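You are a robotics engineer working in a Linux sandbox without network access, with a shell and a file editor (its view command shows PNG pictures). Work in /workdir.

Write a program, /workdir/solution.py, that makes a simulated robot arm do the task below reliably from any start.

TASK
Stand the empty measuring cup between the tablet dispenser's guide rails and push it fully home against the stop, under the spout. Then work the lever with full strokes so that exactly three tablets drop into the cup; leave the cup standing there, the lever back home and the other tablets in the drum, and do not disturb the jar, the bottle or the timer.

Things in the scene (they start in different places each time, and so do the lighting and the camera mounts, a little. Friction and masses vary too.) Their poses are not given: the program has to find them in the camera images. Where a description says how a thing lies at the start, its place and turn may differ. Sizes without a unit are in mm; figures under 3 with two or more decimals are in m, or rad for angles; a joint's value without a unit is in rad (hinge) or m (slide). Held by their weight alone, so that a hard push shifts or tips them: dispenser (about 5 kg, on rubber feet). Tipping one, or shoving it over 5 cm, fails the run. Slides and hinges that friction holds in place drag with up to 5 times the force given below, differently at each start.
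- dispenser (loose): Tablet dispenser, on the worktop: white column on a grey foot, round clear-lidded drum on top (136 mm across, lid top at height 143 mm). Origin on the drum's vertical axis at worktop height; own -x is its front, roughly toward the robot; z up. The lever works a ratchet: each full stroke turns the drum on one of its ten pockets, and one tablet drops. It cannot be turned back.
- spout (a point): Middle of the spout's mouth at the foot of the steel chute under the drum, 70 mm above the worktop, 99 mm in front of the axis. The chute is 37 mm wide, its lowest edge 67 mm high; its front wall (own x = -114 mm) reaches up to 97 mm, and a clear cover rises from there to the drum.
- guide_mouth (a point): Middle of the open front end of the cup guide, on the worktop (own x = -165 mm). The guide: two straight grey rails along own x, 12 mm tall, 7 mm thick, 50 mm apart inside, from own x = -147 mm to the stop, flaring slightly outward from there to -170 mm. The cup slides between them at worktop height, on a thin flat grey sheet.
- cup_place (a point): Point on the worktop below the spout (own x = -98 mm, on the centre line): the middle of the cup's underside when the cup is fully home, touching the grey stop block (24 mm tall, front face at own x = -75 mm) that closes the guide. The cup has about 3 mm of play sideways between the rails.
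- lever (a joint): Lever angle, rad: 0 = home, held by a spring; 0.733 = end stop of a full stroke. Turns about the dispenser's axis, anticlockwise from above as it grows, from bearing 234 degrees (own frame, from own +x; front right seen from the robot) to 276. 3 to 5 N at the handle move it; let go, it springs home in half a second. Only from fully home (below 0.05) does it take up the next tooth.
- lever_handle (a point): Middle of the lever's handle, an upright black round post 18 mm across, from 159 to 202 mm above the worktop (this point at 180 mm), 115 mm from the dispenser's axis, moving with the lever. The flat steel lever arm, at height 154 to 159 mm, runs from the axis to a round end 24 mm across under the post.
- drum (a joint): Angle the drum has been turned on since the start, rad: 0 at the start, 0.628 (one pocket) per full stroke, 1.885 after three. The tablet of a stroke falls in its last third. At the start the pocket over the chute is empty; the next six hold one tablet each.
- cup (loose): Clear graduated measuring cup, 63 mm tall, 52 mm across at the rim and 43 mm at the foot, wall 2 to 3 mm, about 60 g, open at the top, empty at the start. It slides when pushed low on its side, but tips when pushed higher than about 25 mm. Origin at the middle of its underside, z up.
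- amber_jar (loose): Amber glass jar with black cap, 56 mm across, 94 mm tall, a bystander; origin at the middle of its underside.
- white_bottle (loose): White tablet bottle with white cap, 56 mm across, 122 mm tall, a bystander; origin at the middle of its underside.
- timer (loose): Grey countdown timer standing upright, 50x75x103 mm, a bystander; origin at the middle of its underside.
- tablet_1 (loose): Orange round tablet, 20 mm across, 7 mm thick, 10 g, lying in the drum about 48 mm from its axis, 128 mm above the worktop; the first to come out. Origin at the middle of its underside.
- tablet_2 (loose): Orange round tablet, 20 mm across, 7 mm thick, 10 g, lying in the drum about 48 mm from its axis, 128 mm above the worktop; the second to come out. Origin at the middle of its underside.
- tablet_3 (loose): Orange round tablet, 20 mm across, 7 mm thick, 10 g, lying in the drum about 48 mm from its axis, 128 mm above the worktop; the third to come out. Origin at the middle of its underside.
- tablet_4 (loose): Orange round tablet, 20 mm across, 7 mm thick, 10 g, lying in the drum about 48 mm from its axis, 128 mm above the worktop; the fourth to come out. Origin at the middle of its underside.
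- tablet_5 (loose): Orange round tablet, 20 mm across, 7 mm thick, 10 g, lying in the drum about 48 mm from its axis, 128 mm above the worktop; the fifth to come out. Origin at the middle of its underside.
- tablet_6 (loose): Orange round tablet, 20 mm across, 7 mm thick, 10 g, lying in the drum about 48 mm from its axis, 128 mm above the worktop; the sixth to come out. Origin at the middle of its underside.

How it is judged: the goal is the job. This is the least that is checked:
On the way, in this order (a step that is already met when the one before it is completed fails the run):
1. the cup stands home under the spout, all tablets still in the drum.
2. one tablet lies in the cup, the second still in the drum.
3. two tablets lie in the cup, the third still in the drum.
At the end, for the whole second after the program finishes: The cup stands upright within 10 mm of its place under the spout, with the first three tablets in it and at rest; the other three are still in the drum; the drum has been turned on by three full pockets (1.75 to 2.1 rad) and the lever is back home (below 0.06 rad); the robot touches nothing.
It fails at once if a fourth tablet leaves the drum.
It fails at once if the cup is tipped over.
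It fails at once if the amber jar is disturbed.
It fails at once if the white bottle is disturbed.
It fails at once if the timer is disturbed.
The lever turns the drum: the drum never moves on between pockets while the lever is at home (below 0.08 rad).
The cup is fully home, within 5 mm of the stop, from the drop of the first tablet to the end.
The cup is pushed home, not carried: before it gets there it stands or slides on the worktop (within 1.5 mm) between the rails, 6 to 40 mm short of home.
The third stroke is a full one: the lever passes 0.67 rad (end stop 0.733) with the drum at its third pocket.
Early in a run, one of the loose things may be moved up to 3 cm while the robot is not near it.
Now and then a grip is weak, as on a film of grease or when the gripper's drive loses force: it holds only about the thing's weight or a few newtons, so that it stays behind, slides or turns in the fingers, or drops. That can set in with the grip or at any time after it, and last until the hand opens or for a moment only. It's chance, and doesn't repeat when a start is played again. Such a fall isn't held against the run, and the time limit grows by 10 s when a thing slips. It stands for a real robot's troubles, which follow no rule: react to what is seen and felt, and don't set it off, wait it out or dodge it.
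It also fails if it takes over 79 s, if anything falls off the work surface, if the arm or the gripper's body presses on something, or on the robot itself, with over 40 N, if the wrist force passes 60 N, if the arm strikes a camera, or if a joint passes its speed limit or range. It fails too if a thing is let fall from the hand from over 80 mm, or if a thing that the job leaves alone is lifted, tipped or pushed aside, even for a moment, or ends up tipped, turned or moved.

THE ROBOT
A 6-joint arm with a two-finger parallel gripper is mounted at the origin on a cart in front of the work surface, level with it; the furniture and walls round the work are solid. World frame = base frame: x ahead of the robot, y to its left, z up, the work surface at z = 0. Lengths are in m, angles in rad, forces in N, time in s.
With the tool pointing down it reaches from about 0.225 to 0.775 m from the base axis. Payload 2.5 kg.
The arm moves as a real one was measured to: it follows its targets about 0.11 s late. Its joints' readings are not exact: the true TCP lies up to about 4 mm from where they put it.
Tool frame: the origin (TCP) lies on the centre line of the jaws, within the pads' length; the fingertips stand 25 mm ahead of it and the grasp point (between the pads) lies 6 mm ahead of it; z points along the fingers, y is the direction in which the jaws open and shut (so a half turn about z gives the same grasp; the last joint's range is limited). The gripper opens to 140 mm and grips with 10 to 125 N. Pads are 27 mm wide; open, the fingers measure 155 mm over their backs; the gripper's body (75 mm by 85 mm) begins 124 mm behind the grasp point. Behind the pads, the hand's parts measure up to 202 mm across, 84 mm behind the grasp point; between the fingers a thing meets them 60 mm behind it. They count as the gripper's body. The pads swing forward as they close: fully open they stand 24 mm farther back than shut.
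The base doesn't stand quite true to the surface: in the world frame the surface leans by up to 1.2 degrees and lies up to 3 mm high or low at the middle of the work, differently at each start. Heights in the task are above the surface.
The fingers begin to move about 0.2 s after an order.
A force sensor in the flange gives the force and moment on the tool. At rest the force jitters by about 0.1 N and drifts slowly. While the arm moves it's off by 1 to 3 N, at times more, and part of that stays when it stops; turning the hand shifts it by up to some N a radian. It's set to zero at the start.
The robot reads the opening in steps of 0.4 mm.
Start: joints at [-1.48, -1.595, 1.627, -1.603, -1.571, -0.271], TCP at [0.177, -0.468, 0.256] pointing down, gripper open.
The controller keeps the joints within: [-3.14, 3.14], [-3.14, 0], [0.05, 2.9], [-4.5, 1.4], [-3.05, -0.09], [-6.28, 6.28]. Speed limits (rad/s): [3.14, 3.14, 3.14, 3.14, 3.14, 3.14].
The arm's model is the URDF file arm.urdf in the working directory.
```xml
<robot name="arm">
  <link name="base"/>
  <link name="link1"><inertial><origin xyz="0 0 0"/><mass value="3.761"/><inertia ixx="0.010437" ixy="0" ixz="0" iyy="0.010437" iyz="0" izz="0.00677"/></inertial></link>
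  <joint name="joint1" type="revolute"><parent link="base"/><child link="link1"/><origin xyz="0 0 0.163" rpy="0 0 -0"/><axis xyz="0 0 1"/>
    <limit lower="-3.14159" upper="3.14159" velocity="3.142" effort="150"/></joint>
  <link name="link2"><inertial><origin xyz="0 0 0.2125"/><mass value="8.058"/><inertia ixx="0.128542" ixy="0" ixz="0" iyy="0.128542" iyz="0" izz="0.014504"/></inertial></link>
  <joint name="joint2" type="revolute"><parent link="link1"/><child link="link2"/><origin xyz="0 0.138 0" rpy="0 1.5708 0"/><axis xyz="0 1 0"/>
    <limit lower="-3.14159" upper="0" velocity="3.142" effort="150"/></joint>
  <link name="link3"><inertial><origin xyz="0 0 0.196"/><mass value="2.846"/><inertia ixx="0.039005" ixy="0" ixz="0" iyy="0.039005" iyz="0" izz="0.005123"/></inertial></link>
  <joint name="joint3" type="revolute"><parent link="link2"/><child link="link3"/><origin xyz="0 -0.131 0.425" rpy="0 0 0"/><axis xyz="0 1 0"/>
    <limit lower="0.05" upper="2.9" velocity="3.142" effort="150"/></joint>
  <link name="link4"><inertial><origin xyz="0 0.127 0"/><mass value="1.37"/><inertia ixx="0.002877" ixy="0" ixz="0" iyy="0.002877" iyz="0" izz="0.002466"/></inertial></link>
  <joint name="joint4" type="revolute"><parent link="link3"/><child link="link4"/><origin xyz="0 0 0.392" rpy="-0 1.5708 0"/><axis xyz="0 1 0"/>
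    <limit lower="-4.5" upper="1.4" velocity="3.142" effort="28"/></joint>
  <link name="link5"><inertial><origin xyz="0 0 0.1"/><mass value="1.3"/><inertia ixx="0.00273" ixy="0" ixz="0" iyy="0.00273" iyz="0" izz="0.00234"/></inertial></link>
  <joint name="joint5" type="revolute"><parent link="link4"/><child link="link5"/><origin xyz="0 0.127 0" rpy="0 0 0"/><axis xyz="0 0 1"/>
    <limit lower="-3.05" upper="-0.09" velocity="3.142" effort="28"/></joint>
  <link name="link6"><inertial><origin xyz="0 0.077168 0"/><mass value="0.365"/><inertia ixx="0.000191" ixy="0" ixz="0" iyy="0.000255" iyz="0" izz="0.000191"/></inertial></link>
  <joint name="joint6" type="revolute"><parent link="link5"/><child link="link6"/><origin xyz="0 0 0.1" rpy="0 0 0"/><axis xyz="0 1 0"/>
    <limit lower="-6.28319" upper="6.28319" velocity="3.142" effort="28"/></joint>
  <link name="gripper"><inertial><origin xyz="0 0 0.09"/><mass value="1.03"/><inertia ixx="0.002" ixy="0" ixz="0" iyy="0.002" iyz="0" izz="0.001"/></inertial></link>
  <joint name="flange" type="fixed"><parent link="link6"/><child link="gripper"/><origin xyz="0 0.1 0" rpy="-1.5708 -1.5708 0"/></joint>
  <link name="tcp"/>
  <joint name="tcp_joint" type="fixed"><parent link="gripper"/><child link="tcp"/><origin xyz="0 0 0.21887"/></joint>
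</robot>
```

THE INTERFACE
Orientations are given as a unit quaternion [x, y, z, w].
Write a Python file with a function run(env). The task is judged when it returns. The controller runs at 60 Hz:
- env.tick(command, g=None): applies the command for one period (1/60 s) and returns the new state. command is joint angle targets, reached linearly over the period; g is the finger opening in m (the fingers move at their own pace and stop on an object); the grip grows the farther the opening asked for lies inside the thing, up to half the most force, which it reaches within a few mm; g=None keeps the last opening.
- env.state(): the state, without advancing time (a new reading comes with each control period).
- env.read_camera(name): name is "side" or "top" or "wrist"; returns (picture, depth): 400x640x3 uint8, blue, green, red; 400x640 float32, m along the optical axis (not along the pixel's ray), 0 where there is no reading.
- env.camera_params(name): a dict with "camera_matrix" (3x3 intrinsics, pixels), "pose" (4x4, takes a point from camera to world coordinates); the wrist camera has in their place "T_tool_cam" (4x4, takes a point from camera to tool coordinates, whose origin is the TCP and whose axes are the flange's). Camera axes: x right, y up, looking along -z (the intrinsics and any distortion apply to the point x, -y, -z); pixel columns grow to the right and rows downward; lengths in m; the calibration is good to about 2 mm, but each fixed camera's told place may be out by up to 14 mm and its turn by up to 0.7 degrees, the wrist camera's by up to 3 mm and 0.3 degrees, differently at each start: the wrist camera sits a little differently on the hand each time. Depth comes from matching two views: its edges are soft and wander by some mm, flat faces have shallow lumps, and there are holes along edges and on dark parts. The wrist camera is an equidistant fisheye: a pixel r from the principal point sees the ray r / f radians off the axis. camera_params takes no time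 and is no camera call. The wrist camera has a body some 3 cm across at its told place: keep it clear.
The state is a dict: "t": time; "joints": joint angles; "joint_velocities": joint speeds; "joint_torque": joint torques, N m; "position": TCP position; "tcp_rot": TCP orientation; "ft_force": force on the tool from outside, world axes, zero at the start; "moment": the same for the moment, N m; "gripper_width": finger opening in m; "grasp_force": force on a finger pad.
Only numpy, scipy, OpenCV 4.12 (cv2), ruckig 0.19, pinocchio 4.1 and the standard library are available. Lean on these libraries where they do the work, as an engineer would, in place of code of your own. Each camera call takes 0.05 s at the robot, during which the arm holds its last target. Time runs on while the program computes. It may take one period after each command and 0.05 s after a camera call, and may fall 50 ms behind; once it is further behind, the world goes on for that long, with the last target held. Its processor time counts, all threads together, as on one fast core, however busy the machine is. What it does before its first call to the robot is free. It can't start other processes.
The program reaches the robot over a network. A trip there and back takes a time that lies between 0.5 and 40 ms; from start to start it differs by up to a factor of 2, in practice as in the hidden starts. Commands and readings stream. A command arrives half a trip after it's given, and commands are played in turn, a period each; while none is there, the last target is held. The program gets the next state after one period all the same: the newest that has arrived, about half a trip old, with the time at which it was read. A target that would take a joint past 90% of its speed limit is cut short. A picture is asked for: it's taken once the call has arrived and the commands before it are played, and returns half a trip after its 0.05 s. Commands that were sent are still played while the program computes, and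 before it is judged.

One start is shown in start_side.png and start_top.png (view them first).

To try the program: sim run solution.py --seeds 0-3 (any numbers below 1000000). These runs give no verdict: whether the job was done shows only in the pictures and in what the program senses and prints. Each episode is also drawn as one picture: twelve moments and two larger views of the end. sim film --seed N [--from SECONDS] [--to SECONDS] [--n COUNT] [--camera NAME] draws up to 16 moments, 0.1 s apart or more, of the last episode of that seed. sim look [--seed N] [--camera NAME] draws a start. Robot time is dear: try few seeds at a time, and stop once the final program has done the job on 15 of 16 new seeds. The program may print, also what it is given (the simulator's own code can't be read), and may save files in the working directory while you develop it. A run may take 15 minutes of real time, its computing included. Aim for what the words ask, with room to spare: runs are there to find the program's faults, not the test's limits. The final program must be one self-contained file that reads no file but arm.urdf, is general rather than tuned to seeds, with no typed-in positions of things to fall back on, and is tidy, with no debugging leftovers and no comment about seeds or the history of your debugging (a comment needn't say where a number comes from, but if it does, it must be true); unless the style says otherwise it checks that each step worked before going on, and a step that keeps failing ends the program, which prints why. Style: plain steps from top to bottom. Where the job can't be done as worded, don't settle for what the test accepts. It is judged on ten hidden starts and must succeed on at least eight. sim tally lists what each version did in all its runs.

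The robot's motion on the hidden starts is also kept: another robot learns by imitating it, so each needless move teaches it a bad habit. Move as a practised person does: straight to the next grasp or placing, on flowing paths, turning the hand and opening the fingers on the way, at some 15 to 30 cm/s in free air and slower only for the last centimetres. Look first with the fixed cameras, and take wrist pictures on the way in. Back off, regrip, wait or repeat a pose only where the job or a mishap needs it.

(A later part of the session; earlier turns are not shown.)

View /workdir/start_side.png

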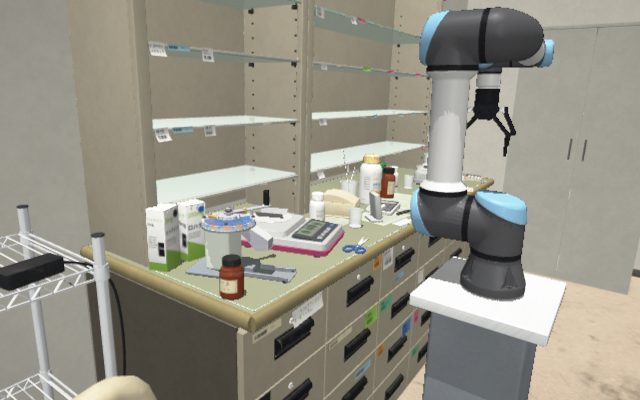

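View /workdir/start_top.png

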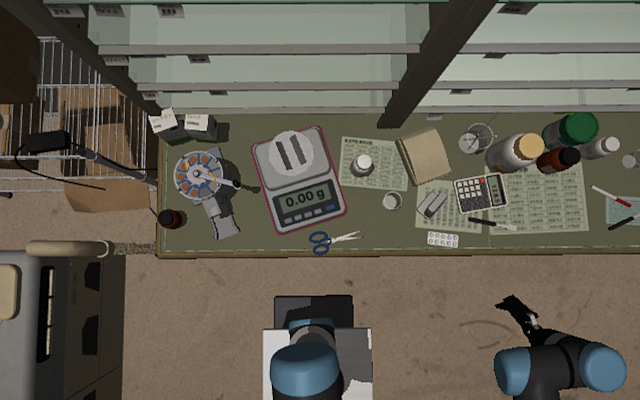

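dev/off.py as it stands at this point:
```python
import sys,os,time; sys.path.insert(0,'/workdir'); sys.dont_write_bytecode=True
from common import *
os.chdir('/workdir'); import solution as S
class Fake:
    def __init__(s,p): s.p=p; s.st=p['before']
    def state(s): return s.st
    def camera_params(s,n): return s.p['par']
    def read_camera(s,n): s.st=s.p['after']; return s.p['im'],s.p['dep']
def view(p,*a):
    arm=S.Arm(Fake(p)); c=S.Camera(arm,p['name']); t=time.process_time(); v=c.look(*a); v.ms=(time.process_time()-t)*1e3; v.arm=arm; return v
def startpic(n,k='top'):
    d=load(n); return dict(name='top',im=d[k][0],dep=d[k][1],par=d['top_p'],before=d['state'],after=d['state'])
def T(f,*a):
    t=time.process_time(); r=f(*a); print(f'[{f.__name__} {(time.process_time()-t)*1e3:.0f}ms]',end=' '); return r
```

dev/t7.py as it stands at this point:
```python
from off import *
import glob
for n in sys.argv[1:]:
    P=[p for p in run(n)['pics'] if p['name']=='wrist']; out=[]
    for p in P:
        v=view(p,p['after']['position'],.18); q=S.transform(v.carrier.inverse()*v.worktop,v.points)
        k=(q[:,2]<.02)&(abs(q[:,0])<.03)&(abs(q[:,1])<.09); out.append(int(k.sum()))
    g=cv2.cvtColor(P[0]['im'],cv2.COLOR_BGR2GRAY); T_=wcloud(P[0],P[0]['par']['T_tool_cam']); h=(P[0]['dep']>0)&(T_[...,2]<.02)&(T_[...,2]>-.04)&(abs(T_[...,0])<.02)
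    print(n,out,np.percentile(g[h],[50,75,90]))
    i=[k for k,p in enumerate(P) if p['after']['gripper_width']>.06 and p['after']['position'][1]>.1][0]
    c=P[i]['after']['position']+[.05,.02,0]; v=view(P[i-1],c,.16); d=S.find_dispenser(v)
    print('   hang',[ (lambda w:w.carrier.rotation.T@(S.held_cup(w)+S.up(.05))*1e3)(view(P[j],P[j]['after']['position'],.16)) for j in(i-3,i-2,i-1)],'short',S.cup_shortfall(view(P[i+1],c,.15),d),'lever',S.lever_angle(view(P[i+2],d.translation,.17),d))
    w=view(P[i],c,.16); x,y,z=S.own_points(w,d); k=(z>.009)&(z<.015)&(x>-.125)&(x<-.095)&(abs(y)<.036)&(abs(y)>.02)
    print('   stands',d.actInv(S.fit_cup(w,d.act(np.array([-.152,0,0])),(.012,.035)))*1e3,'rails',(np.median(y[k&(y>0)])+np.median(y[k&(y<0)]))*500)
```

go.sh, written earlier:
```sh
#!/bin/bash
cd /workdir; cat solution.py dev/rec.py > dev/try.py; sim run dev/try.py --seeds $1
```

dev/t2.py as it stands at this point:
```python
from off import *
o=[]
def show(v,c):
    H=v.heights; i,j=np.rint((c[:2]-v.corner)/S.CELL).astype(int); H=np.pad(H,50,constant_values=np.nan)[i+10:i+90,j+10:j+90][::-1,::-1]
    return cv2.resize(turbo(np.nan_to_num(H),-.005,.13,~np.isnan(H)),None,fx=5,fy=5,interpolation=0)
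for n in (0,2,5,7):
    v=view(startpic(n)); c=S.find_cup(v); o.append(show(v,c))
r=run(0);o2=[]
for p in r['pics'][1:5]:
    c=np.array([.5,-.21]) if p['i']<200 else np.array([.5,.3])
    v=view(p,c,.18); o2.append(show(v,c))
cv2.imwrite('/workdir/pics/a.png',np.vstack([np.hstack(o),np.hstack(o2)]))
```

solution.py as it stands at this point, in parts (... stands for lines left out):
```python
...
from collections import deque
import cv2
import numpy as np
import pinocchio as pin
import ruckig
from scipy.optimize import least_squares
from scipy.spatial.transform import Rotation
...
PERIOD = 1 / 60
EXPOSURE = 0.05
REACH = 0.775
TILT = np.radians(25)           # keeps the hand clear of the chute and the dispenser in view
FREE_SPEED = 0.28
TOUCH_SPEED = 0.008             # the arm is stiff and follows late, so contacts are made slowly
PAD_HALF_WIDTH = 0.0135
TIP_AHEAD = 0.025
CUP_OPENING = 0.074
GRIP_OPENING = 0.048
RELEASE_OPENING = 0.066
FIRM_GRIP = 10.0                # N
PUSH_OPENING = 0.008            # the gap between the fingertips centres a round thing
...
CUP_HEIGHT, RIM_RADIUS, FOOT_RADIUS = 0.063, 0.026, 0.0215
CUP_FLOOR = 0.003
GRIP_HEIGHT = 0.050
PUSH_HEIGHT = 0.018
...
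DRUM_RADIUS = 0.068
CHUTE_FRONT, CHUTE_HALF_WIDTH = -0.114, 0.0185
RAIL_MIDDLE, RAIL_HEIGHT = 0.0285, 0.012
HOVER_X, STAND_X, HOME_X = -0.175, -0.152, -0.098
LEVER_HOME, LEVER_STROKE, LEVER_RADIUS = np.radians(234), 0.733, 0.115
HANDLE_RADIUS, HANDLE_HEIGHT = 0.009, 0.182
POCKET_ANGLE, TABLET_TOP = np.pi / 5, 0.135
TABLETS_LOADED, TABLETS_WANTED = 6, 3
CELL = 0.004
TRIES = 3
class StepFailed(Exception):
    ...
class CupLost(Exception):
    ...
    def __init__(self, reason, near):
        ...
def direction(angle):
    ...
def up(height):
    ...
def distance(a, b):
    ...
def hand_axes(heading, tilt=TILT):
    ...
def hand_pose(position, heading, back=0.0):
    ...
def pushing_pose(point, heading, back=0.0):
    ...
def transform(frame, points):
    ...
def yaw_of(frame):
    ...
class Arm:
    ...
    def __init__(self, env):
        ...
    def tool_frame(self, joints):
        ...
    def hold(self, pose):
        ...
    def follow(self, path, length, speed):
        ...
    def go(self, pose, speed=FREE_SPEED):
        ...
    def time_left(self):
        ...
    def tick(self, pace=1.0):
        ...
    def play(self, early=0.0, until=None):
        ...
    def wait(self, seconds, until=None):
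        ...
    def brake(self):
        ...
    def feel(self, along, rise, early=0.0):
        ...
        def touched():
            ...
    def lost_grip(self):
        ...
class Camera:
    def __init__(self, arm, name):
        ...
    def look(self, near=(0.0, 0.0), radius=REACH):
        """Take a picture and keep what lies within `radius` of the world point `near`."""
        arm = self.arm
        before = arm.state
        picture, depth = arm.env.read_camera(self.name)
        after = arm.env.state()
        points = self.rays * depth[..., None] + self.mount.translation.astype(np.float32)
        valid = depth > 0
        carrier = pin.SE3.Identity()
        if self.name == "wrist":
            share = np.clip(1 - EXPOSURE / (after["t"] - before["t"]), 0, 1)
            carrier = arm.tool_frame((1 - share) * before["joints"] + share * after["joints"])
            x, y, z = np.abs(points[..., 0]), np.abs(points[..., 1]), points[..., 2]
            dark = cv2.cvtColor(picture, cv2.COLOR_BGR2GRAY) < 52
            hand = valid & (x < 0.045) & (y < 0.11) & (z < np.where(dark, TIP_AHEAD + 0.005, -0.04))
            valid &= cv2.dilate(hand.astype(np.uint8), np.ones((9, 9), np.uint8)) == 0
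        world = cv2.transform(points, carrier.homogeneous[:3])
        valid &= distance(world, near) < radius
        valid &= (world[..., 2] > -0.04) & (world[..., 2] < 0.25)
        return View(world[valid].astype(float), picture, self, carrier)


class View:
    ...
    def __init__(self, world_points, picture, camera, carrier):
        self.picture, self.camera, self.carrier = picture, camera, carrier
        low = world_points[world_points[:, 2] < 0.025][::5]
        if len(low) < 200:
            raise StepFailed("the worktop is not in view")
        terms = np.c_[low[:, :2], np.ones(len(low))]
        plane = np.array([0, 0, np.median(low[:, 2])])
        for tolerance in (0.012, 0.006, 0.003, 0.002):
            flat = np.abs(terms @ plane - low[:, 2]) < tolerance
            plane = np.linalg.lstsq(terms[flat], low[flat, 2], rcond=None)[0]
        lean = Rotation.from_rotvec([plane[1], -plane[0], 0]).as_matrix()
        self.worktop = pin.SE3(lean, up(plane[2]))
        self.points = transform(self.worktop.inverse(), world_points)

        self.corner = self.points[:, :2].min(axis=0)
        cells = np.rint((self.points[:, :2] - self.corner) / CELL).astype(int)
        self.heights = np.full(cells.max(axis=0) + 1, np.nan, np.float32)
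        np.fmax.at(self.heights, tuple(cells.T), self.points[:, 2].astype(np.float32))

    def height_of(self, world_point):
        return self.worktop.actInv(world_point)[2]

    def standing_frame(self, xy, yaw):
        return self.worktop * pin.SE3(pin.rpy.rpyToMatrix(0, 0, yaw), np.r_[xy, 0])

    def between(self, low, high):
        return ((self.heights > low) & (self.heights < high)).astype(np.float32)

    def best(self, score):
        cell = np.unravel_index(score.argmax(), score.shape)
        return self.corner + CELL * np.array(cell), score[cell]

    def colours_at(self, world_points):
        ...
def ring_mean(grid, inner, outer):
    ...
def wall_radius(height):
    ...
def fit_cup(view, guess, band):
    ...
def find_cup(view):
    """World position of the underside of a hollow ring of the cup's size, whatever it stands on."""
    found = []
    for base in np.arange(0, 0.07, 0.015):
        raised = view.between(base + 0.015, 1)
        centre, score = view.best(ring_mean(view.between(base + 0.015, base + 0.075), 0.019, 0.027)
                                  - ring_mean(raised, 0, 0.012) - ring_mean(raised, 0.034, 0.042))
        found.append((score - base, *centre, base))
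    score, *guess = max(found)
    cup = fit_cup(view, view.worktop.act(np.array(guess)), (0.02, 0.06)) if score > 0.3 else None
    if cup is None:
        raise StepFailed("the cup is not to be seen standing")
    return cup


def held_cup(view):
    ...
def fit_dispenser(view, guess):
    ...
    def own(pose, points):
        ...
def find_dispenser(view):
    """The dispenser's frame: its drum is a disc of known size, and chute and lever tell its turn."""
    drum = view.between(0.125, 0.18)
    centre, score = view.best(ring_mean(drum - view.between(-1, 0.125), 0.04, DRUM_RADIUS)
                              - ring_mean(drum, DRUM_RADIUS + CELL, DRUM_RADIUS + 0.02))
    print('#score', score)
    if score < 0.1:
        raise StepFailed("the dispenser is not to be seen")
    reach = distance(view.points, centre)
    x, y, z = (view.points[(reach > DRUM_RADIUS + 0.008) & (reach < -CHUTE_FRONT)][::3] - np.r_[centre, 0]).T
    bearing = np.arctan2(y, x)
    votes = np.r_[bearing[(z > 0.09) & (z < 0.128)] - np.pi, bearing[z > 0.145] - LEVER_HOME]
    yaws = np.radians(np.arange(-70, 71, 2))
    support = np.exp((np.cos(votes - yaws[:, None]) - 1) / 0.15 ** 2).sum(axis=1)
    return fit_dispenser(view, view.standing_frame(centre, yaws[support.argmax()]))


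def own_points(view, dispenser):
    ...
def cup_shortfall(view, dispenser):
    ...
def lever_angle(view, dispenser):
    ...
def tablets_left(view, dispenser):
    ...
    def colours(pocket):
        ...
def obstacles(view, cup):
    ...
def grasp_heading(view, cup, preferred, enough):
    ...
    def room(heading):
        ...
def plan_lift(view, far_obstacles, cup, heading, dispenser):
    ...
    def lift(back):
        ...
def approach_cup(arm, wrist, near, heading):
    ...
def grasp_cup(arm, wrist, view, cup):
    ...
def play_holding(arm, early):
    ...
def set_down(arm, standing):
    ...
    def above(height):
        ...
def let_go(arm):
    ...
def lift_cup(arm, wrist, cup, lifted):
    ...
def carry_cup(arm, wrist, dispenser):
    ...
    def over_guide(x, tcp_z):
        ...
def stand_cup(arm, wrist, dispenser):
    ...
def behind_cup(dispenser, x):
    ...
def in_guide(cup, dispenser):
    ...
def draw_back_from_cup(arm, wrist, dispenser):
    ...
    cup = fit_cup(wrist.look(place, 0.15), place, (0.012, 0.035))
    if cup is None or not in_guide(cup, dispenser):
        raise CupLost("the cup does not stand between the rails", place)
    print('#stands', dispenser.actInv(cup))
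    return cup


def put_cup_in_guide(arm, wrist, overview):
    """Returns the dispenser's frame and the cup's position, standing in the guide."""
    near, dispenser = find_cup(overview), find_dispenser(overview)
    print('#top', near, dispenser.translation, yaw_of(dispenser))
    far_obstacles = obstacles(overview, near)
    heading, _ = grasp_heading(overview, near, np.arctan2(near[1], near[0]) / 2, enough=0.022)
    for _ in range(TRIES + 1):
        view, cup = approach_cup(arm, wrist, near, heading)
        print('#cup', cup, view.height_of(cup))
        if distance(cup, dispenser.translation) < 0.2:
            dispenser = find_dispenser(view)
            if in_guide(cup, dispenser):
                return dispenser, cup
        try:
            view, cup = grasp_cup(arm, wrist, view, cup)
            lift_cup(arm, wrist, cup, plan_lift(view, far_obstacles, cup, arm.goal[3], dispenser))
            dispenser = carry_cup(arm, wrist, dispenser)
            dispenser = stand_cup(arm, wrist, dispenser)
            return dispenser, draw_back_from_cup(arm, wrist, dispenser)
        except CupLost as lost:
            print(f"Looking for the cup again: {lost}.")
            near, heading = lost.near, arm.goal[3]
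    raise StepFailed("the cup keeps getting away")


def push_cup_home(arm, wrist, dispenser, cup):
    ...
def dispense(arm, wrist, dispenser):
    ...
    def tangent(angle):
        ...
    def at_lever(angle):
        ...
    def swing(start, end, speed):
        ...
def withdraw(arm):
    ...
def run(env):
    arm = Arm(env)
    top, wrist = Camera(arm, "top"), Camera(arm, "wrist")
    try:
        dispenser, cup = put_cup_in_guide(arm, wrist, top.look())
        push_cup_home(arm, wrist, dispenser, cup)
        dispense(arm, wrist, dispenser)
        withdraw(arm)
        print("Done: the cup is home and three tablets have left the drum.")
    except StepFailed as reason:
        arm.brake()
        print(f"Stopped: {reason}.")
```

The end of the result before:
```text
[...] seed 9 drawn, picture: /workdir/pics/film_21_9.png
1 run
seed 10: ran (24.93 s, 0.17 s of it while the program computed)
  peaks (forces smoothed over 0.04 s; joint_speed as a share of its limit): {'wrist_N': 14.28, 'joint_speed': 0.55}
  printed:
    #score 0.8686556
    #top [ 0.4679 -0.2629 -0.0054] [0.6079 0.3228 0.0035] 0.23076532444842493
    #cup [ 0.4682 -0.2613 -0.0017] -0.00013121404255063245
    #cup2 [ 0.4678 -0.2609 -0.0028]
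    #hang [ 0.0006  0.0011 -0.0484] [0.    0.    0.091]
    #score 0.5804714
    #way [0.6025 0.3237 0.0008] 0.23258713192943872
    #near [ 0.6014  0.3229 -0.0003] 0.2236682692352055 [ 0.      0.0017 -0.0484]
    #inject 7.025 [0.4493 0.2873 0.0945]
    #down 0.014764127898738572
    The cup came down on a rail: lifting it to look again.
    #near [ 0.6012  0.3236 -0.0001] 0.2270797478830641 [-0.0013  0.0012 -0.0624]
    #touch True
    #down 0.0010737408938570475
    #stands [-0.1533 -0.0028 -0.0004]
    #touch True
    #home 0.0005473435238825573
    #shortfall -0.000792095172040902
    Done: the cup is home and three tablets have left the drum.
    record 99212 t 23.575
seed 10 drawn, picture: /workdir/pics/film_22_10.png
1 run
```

```bash
cd /workdir; sed -i "s/^    cup = fit_cup(view, view.worktop.act(np.array(guess))/    print('#cupscore', round(score, 2))\n&/" solution.py; dev/go.sh 11,20,23,25,34 | tee /tmp/o.txt | grep -v drawn | tr '\n' ' ' | sed 's/seed /\n\nseed /g; s/  */ /g'; cat > dev/ends.py <<'E'
from off import *
o=[]
for n in sys.argv[1:]:
    P=run(n)['pics']; w=[p for p in P if p['name']=='wrist']; c=w[-4]['after']['position']; s=[p for p in P if p['name']=='side'][-1]
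    K=s['par']['camera_matrix']; q=np.linalg.inv(s['par']['pose'])@[c[0]+.07,c[1]+.02,.04,1]; u=int(K[0,2]-K[0,0]*q[0]/q[2]); v=int(K[1,2]+K[1,1]*q[1]/q[2])
    m=cv2.resize(s['im'][v-35:v+35,u-45:u+45],None,fx=5,fy=5,interpolation=cv2.INTER_CUBIC); cv2.putText(m,n,(5,20),0,.7,(0,0,255),2); o.append(m)
while len(o)%4: o.append(o[0]*0)
cv2.imwrite('/workdir/pics/a.png',np.vstack([np.hstack(o[i:i+4]) for i in range(0,len(o),4)]))
E
cd dev; python3 ends.py 2 3 96305 96206 99507 57204 95308 57111 99212 $(grep record /tmp/o.txt | awk '{print $2}')
```

View /workdir/pics/a.png

```text


seed 11: ran (24.62 s, 0.17 s of it while the program computed) peaks (forces smoothed over 0.04 s; joint_speed as a share of its limit): {'wrist_N': 12.55, 'joint_speed': 0.56} printed: #cupscore 0.79 #score 0.8876363 #top [ 0.528 -0.167 0.0015] [ 0.5441 0.3425 -0.0031] 0.31484994237139324 #room -9 0.022 #cupscore 0.92 #cup [ 0.545 -0.1642 -0.0032] 0.00018338122450149708 #room -9 0.012 #cupscore 0.86 #cup2 [ 0.5447 -0.1637 -0.0044] #room -9 0.008 #hang [-0.0001 -0.0004 -0.0491] [0. 0. 0.0892] #score 0.5732094 #way [ 0.5577 0.3446 -0.0071] 0.2671983840437716 #near [ 0.5573 0.3425 -0.0078] 0.2589297924568532 [ 0.0001 -0.0006 -0.0491] #touch True #down 0.00042988445024537414 #stands [-0.153 -0.0007 -0.0001] #touch True #home 0.0017491754258948079 #shortfall -0.0007444363306854246 #stroke 0.7774990386340603 -0.030768844808882534 #shares [0.41 0.44 0.49 0.12 0.47 0. ] 10.0 #stroke 0.7796619728575395 -0.020795545288693873 #shares [0.38 0.43 0.49 0.11 0. 0. ] 10.0 #stroke 0.782156655639957 -0.023324364363014105 #shares [0.38 0.43 0.5 0. 0. 0. ] 10.0 Done: the cup is home and three tablets have left the drum. record 41716 t 23.2667 

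seed 20: ran (24.34 s, 0.22 s of it while the program computed) peaks (forces smoothed over 0.04 s; joint_speed as a share of its limit): {'wrist_N': 10.11, 'joint_speed': 0.53} printed: #cupscore 0.75 #score 0.8767172 #top [ 0.5007 -0.1932 0.0121] [0.5688 0.2828 0.0039] 0.5072237152334942 #room -11 0.022 #cupscore 0.85 #cup [ 0.5022 -0.1724 0.0051] -6.407810188968719e-05 #room -11 0.012 #cupscore 0.76 #cup2 [ 0.5001 -0.1953 0.0046] #room -11 0.008 #hang [ 0.0012 -0.0003 -0.0499] [0. 0. 0.086] #score 0.46051806 #way [0.5733 0.2961 0.0004] 0.45620855046313163 #near [ 0.5718 0.2959 -0.0011] 0.4503582982375082 [ 0.0011 0. -0.0499] #touch True #down 8.988665654961758e-05 #stands [-0.1525 -0.0012 -0.0002] #touch True #home 0.0006803850021899954 #shortfall -0.000923139650796323 #stroke 0.7703567157856667 -0.02321744298933659 #shares [0.36 0.49 0.51 0.15 0.5 0. ] 11.0 #stroke 0.772267889786807 -0.020114812565228846 #shares [0.37 0.46 0.51 0.14 0. 0. ] 11.0 #stroke 0.7754095225642987 -0.010637177245818918 #shares [0.4 0.46 0.52 0. 0. 0. ] 11.0 Done: the cup is home and three tablets have left the drum. record 90113 t 22.95 

seed 23: ran (24.32 s, 0.17 s of it while the program computed) peaks (forces smoothed over 0.04 s; joint_speed as a share of its limit): {'wrist_N': 11.78, 'joint_speed': 0.54} printed: #cupscore 0.68 #score 0.8666763 #top [ 0.511 -0.1774 0.0042] [0.5539 0.2984 0.0013] 0.4530357351157141 #room -10 0.022 #cupscore 0.87 #cup [ 0.519 -0.1834 0.0078] -3.146205285924856e-05 #room -10 0.012 #cupscore 0.88 #cup2 [ 0.5176 -0.1844 0.0068] #room -10 0.008 #hang [ 0.0003 -0.0003 -0.0494] [0. 0. 0.0843] #score 0.62414795 #way [0.5439 0.307 0.0032] 0.47582490259191906 #near [0.5425 0.3067 0.0021] 0.47127161029493797 [ 0.0004 -0.0002 -0.0495] #touch True #down -3.9201721650339305e-05 #stands [-0.1524 -0.0008 -0.0003] #touch True #home 0.0020205138349839646 #shortfall -0.0002718852805507488 #stroke 0.7867042188691692 -0.02552382741322745 #shares [0.41 0.45 0.5 0.13 0.5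 0. ] 12.0 #stroke 0.7887389820164376 -0.018766150062946352 #shares [0.37 0.42 0.49 0.13 0. 0. ] 12.0 #stroke 0.788808958278278 -0.020778105303584482 #shares [0.38 0.43 0.5 0. 0. 0. ] 12.0 Done: the cup is home and three tablets have left the drum. record 87014 t 22.975 

seed 25: ran (23.98 s, 0.22 s of it while the program computed) peaks (forces smoothed over 0.04 s; joint_speed as a share of its limit): {'wrist_N': 11.44, 'joint_speed': 0.55} printed: #cupscore 0.81 #score 0.9111525 #top [ 0.4128 -0.3039 -0.0038] [ 0.5514 0.3305 -0.0143] 0.3172514715511342 #room -18 0.022 #cupscore 0.88 #cup [ 0.4243 -0.2921 0.0055] -8.481671850165719e-05 #room -18 0.012 #cupscore 0.84 #cup2 [ 0.4227 -0.2927 0.004 ] #room -18 0.008 #hang [-0. 0.0005 -0.0491] [0. 0. 0.0793] #score 0.34249163 #way [ 0.56 0.3413 -0. ] 0.3234660774657453 #near [ 0.5587 0.34 -0.0023] 0.3206105396229824 [-0.0006 0.0008 -0.0491] #touch True #down 0.001591167198829714 #stands [-0.1531 -0.0019 0.0009] #touch True #home 0.0013368239784490837 #shortfall -0.0009244593863109024 #stroke 0.7779436271071354 0.0053440447994628215 #shares [0.39 0.42 0.44 0.13 0.44 0. ] 12.0 #stroke 0.7791703498965582 0.005748261268340826 #shares [0.38 0.4 0.43 0.13 0. 0. ] 12.0 #stroke 0.7804891128707847 0.003973343050047262 #shares [0.4 0.4 0.43 0. 0. 0. ] 12.0 Done: the cup is home and three tablets have left the drum. record 60015 t 22.625 

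seed 34: ran (24.83 s, 0.13 s of it while the program computed) peaks (forces smoothed over 0.04 s; joint_speed as a share of its limit): {'wrist_N': 10.27, 'joint_speed': 0.56} printed: #cupscore 0.82 #score 0.89099205 #top [ 0.5777 -0.2329 -0.0034] [ 0.5501 0.3377 -0.007 ] 0.36079542071933196 #room -17 0.0175 #cupscore 0.9 #cup [ 0.5798 -0.213 -0.0032] -0.0001994140252927351 #room -17 0.012 #cupscore 0.9 #cup2 [ 0.5794 -0.2124 -0.0035] #room -17 0.008 #hang [ 0.0007 0.0007 -0.0501] [0. 0. 0.0904] #score 0.67305475 #way [ 0.5484 0.3551 -0.0006] 0.33517918700748595 #near [ 0.5477 0.3531 -0.0017] 0.33110729526992305 [ 0.0002 0.0011 -0.0501] #touch True #down 0.0004196096402275251 #stands [-0.1526 -0.0018 -0. ] #touch True #home 0.0021239521323764025 #shortfall -0.0005474243234295656 #stroke 0.7867491589693134 -0.013845126939127539 #shares [0.42 0.45 0.5 0.16 0.48 0. ] 11.0 #stroke 0.7884389582596364 -0.005985003692631885 #shares [0.41 0.45 0.5 0.15 0. 0. ] 11.0 #stroke 0.7891082281590444 -0.009686043502379782 #shares [0.41 0.45 0.5 0. 0. 0. ] 11.0 Done: the cup is home and three tablets have left the drum. record 94317 t 23.45 5 run
```

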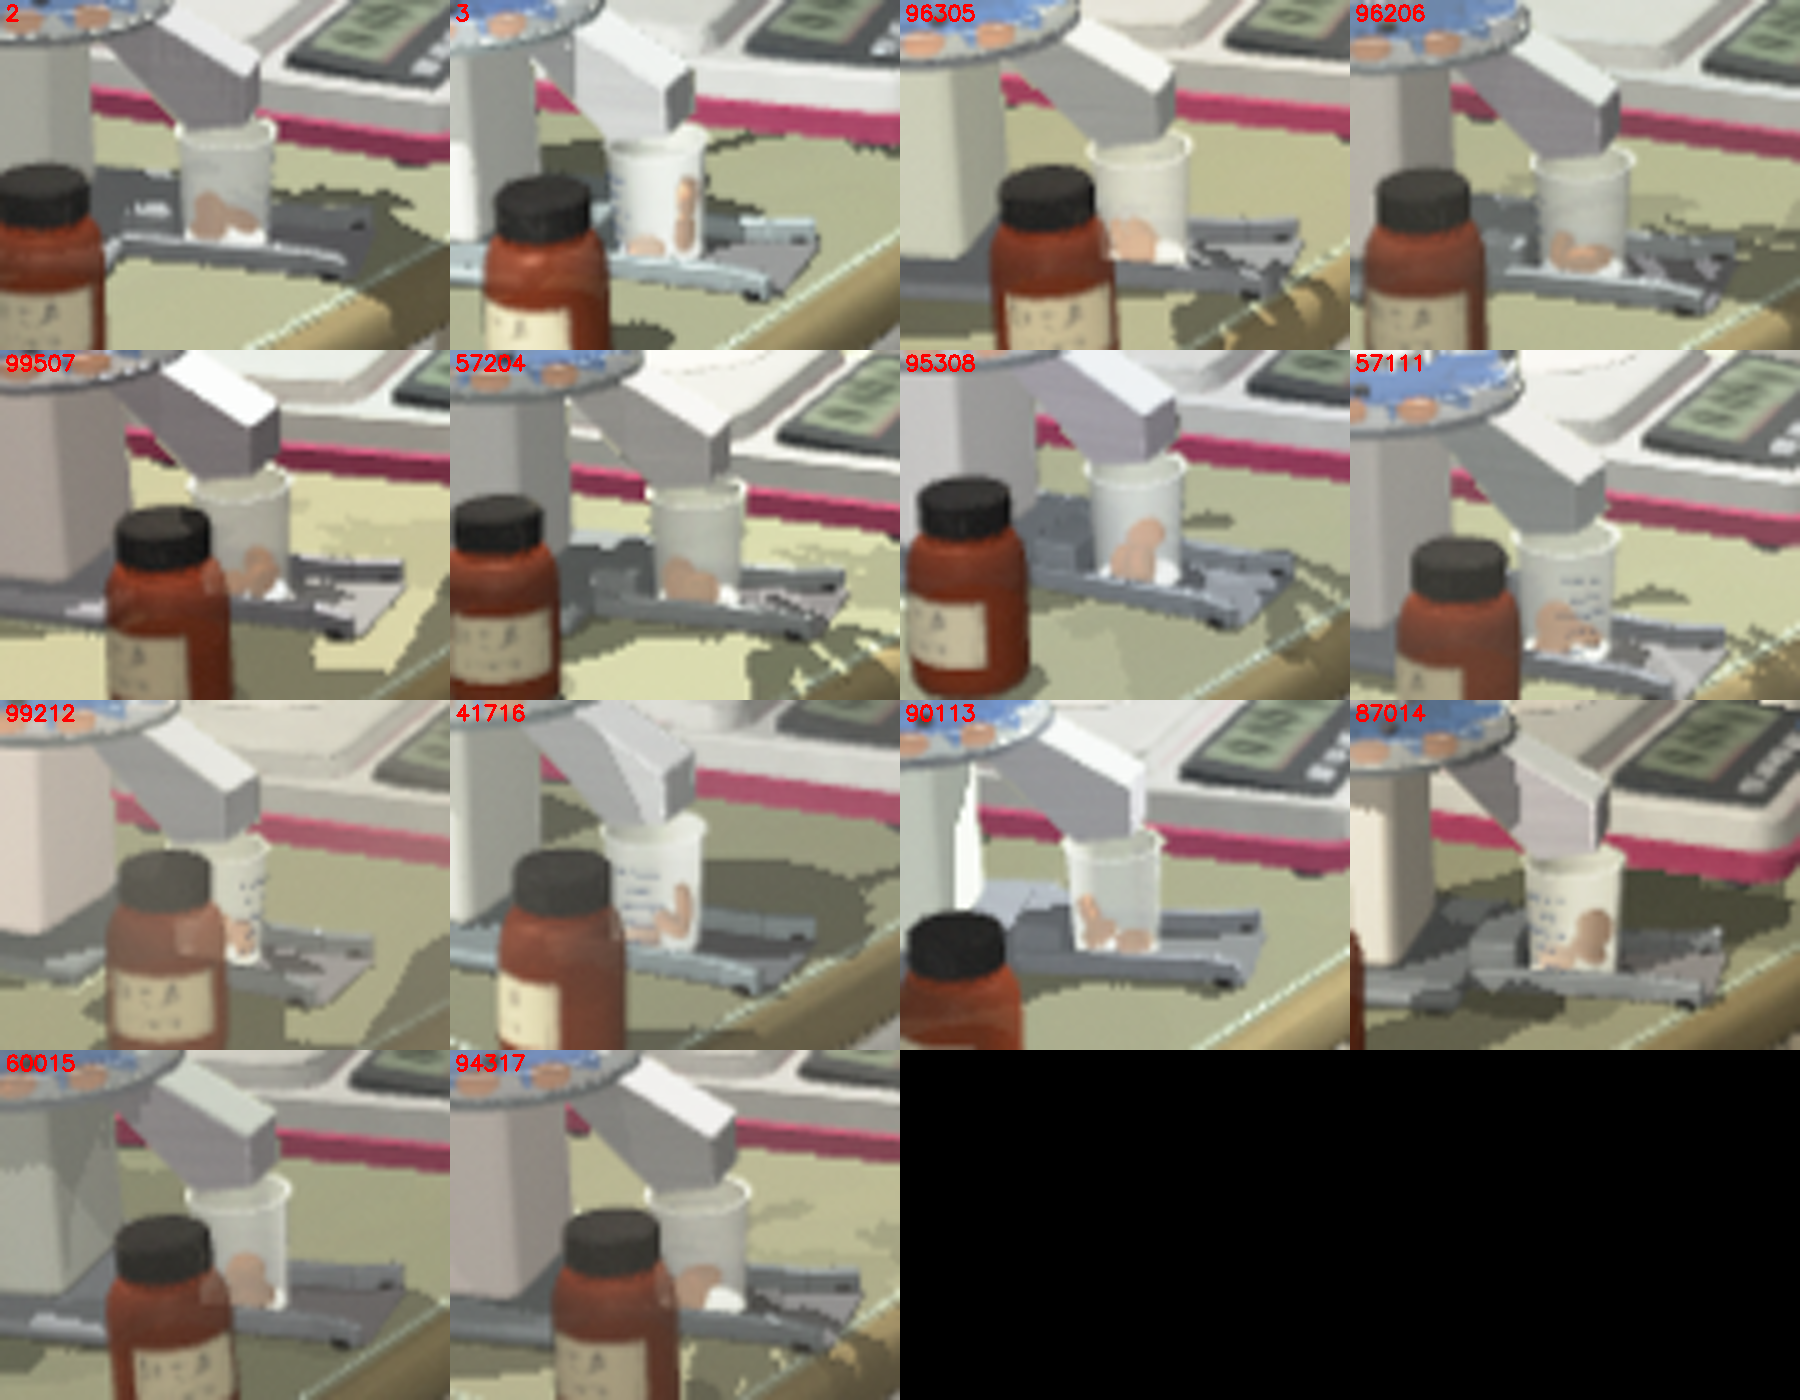

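```bash
cd /workdir/dev; cat > t8.py <<'E'
from off import *
import builtins
S.print=lambda *a:None
for n in "96305 96206 99507 57204 95308 57111 99212 41716 90113 87014 60015 94317".split():
    r=run(n); P=[p for p in r['pics'] if p['name']=='wrist']
    g=cv2.cvtColor(P[0]['im'],cv2.COLOR_BGR2GRAY); T_=wcloud(P[0],P[0]['par']['T_tool_cam']); ok=P[0]['dep']>0
    pad=cv2.erode((ok&(T_[...,2]<.02)&(T_[...,2]>-.04)&(abs(T_[...,0])<.02)).astype('u1'),np.ones((3,3)))>0; body=ok&(T_[...,2]<-.04)&(abs(T_[...,0])<.045)&(abs(T_[...,1])<.11)
    i=[k for k,p in enumerate(P) if p['after']['position'][1]>.1][0]
    d=S.find_dispenser(view(P[i],(.5,.3),.19)); res=[]
    for cut in (25,45,65):
        p=dict(P[i]); p['dep']=p['dep'].copy(); p['dep'][:cut]=0
        try: res.append(np.round(d.actInv(S.find_dispenser(view(p,(.5,.3),.19)).act(np.array([-.152,0,0])))[:2]*1e3+[152,0],1))
        except Exception as e: res.append('X')
    v=view(P[-1],d.translation,.17); hsv=v.colours_at(S.transform(d,(.053*S.direction(np.pi-2.1*np.pi/5)+S.up(.135))[None])).ravel()
    c=S.find_cup(view(P[1],P[1]['after']['position'],.18))
    print(n,'body',np.median(g[body]),'pad',np.percentile(g[pad],[50,80]),'tab',hsv,'cut',*res,'pic d',[(round(p['after']['t'],2),round(np.linalg.norm(p['after']['position']-c),3)) for p in P[:2]])
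E
python3 t8.py; cd ..; sim film --seed 20 --from 1.6 --to 2.7 --n 12 --camera wrist
```

```text
96305 body 16.0 pad [19. 39.] tab [ 11. 134. 190.] cut [-0.  -0.4] X X pic d [(1.88, np.float64(0.186)), (2.63, np.float64(0.115))]
96206 body 17.0 pad [24. 30.] tab [ 11. 132. 185.] cut [-0.  -0.3] X X pic d [(1.89, np.float64(0.18)), (2.63, np.float64(0.116))]
99507 body 12.0 pad [ 9. 13.] tab [ 11. 128. 193.] cut [0.1 0.6] [-0.  -0.3] X pic d [(2.08, np.float64(0.179)), (2.72, np.float64(0.115))]
57204 body 11.0 pad [ 7. 11.] tab [ 11. 113. 149.] cut [ 0.1 -0.1] X X pic d [(1.6, np.float64(0.179)), (2.33, np.float64(0.112))]
95308 body 9.0 pad [5. 9.] tab [ 11. 144. 177.] cut [-0.1 -0.4] [-0.   0.4] X pic d [(1.8, np.float64(0.188)), (2.53, np.float64(0.116))]
57111 body 23.0 pad [38. 43.] tab [ 10. 124. 179.] cut [-0.1  0.5] [-0.1  0.2] [0. 0.] pic d [(1.84, np.float64(0.191)), (2.59, np.float64(0.115))]
99212 body 11.0 pad [10. 12.] tab [ 11. 135. 170.] cut [0.1 0.3] X X pic d [(1.62, np.float64(0.184)), (2.27, np.float64(0.115))]
41716 body 17.0 pad [ 9. 16.] tab [ 11. 127. 211.] cut [-0.   0.4] [-0.1  0. ] X pic d [(2.03, np.float64(0.199)), (2.85, np.float64(0.115))]
90113 body 20.0 pad [31. 33.] tab [ 11. 116. 160.] cut [0.1 0.2] X X pic d [(1.91, np.float64(0.192)), (2.73, np.float64(0.118))]
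87014 body 14.0 pad [12. 15.] tab [ 11. 126. 196.] cut [-0.1  0. ] [0.  0.6] X pic d [(1.98, np.float64(0.186)), (2.72, np.float64(0.115))]
60015 body 20.0 pad [12. 20.] tab [ 11. 114. 168.] cut X X X pic d [(1.5, np.float64(0.184)), (2.27, np.float64(0.115))]
94317 body 12.0 pad [ 8. 12.] tab [ 11. 123. 172.] cut [0.  0.5] [0.1 0.2] X pic d [(1.98, np.float64(0.187)), (2.77, np.float64(0.115))]
picture: /workdir/pics/part_3_20.png
```

```bash
cd /workdir; python3 - <<'E'
s=open('solution.py').read()
def rep(a,b):
    global s
    assert s.count(a)==1,(a,s.count(a)); s=s.replace(a,b)
def between(a,b,new):
    global s
    i=s.index(a); j=s.index(b,i) if b else len(s); s=s[:i]+new+s[j:]
rep('''        cells = np.rint((self.points[:, :2] - self.corner) / CELL).astype(int)
        self.heights = np.full(cells.max(axis=0) + 1, np.nan, np.float32)
        np.fmax.at(self.heights, tuple(cells.T), self.points[:, 2].astype(np.float32))
''','''        self.cells = np.rint((self.points[:, :2] - self.corner) / CELL).astype(int)
        self.heights = np.full(self.cells.max(axis=0) + 1, np.nan, np.float32)
        np.fmax.at(self.heights, tuple(self.cells.T), self.points[:, 2].astype(np.float32))
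''')
rep('''    def between(self, low, high):
        return ((self.heights > low) & (self.heights < high)).astype(np.float32)
''','''    def tops(self, low, high):
        """Map of the cells whose highest point lies between two heights."""
        return ((self.heights > low) & (self.heights < high)).astype(np.float32)

    def cut(self, low, high):
        """Map of the cells with any point between two heights."""
        grid = np.zeros_like(self.heights)
        grid[tuple(self.cells[(self.points[:, 2] > low) & (self.points[:, 2] < high)].T)] = 1
        return grid
''')
s=s.replace("view.between(","view.tops(")
between("    drum = view.tops(0.125","    print('#score'",'''    lid, side = view.tops(0.125, 0.18), view.cut(0.126, 0.137)
    centre, score = view.best(ring_mean(side, DRUM_RADIUS - CELL, DRUM_RADIUS + CELL / 2)
                              + ring_mean(lid, 0.04, DRUM_RADIUS)
                              - 2 * ring_mean(lid, DRUM_RADIUS + CELL, DRUM_RADIUS + 0.02))
''')
rep('''            dark = cv2.cvtColor(picture, cv2.COLOR_BGR2GRAY) < 52
            hand = valid & (x < 0.045) & (y < 0.11) & (z < np.where(dark, TIP_AHEAD + 0.005, -0.04))
''','''            # The hand's own pixels: all behind the pads, and up to the tips those as black as that.
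            hand = valid & (x < 0.045) & (y < 0.11) & (z < TIP_AHEAD + 0.005)
            grey = cv2.cvtColor(picture, cv2.COLOR_BGR2GRAY)
            hand &= (z < -0.04) | (grey < np.median(grey[hand & (z < -0.04)]) + 38)
''')
rep("def put_cup_in_guide(arm, wrist, overview):","def put_cup_in_guide(arm, top, wrist):")
rep("    near, dispenser = find_cup(overview)","    overview = top.look()\n    near, dispenser = find_cup(overview)")
rep("put_cup_in_guide(arm, wrist, top.look())","put_cup_in_guide(arm, top, wrist)")
rep('''            lift_cup(arm, wrist, cup, plan''','''            if distance(cup, dispenser.translation) > 0.35:       # from here the arm does not hide it
                dispenser = find_dispenser(top.look(dispenser.translation, 0.2))
            lift_cup(arm, wrist, cup, plan''')
open('solution.py','w').write(s)
E
cd dev; sed -i "s/^S.print=.*/sc=[]; S.print=lambda *a: sc.append(round(float(a[1]),2)) if a[0]=='#score' else None/; s/    print(n,'body'.*/    t=S.find_dispenser(view(r['pics'][0])); t2=S.find_dispenser(view(r['pics'][0],t.translation,.2)); print(n,*res,sc,t.translation,t2.translation-t.translation,round(S.yaw_of(t)-S.yaw_of(d),3)); sc.clear()/" t8.py; python3 t8.py; python3 t7.py 96305 57111 90113 | grep -v stands
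```

```text
96305 [ 0.  -0.5] [-0.  -0.6] [ 0.1 -0.8] [0.83, 0.6, 0.53, 0.3, 1.27, 1.33] [ 0.5459  0.3541 -0.    ] [ 0.0003 -0.0002  0.0005] -0.006
96206 [0.1 0. ] [0.1 0.6] [0.1 0.5] [0.89, 0.65, 0.58, 0.32, 1.3, 1.28] [ 0.5629  0.3443 -0.0116] [ 0.0002 -0.0001  0.    ] -0.013
99507 [-0.  -0.6] [-0.  -0.5] [ 0.1 -0.8] [0.93, 0.72, 0.63, 0.5, 1.24, 1.22] [ 0.6019  0.3191 -0.0034] [-0.0007  0.0004  0.0006] 0.029
57204 [-0.  0.] [-0.1 -0.5] [ 0.1 -0.1] [0.85, 0.65, 0.59, 0.39, 1.29, 1.26] [0.6032 0.291  0.0097] [ 0.0004 -0.0001  0.0002] 0.021
95308 [ 0.  -0.6] [-0.1 -0.6] [0.  0.6] [0.98, 0.77, 0.6, 0.5, 1.29, 1.36] [0.5846 0.2943 0.0021] [-0.0004  0.0005  0.0003] 0.036
57111 [-0.1  0.1] [-0.1 -0. ] [ 0.1 -0.3] [1.06, 0.82, 0.68, 0.51, 1.25, 1.24] [ 0.5734  0.3176 -0.0017] [ 0.0001 -0.0017  0.0001] 0.009
99212 [0.1 0.3] [0.2 0.3] [0.2 0.6] [0.89, 0.68, 0.57, 0.41, 1.32, 1.32] [0.6076 0.3234 0.0035] [-0.0004  0.001   0.0008] 0.004
41716 [0.  0.2] [0.1 0.1] [0.2 0.5] [0.9, 0.71, 0.55, 0.45, 1.32, 1.32] [ 0.5441  0.3425 -0.0031] [ 0.0005 -0.0015  0.0001] 0.047
90113 [0.  0.1] [0.  0.5] [ 0.1 -0.2] [0.8, 0.59, 0.56, 0.3, 1.25, 1.24] [0.5688 0.2828 0.0039] [-0.0009  0.0003 -0.0005] 0.049
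87014 [-0.1 -0.5] [ 0.  -0.7] [-0.  -0.7] [0.95, 0.76, 0.63, 0.55, 1.25, 1.25] [0.5539 0.2984 0.0013] [-0.0004  0.     -0.0005] -0.02
60015 [-0.1  0.2] [ 0.2 -1. ] [-0.2 -0.2] [0.77, 0.62, 0.44, 0.21, 1.42, 1.36] [ 0.5514  0.3305 -0.0143] [-0.0004 -0.0001  0.0002] -0.007
94317 [-0.1  0.1] [-0.1 -0.2] [ 0.1 -0.3] [0.94, 0.75, 0.58, 0.54, 1.3, 1.26] [ 0.5501  0.3377 -0.007 ] [ 0.0001 -0.0011 -0.0002] 0.027
96305 [0, 0, 1974, 2009, 2058, 511, 0, 0, 0, 0] [20. 38. 42.]
#score 0.7407322
   hang [array([ 0.6403, -1.0815,  0.0516]), array([ 0.6069, -1.1739,  0.0237]), array([ 0.5053, -1.3065,  0.0364])] short -0.00028001524854547044 lever -0.0005265489604617812
57111 [0, 0, 0, 0, 0, 2026, 2020, 2044, 526, 0, 0, 0, 0] [38. 42. 46.]
#score 0.7880698
   hang [array([-0.1342,  0.892 , -0.7298]), array([-0.2913,  0.8949, -0.8291]), array([-0.2894,  0.7402, -0.7271])] short -0.0003893009699375144 lever -0.02106888513154903
90113 [0, 0, 2062, 2037, 2053, 490, 0, 0, 0, 0] [31. 33. 35.]
#score 0.7662816
   hang [array([1.1582, 0.0959, 0.4425]), array([1.0022, 0.3036, 0.3926]), array([0.9085, 0.4514, 0.3526])] short -0.0008813735336293677 lever -0.016855591754222132
```

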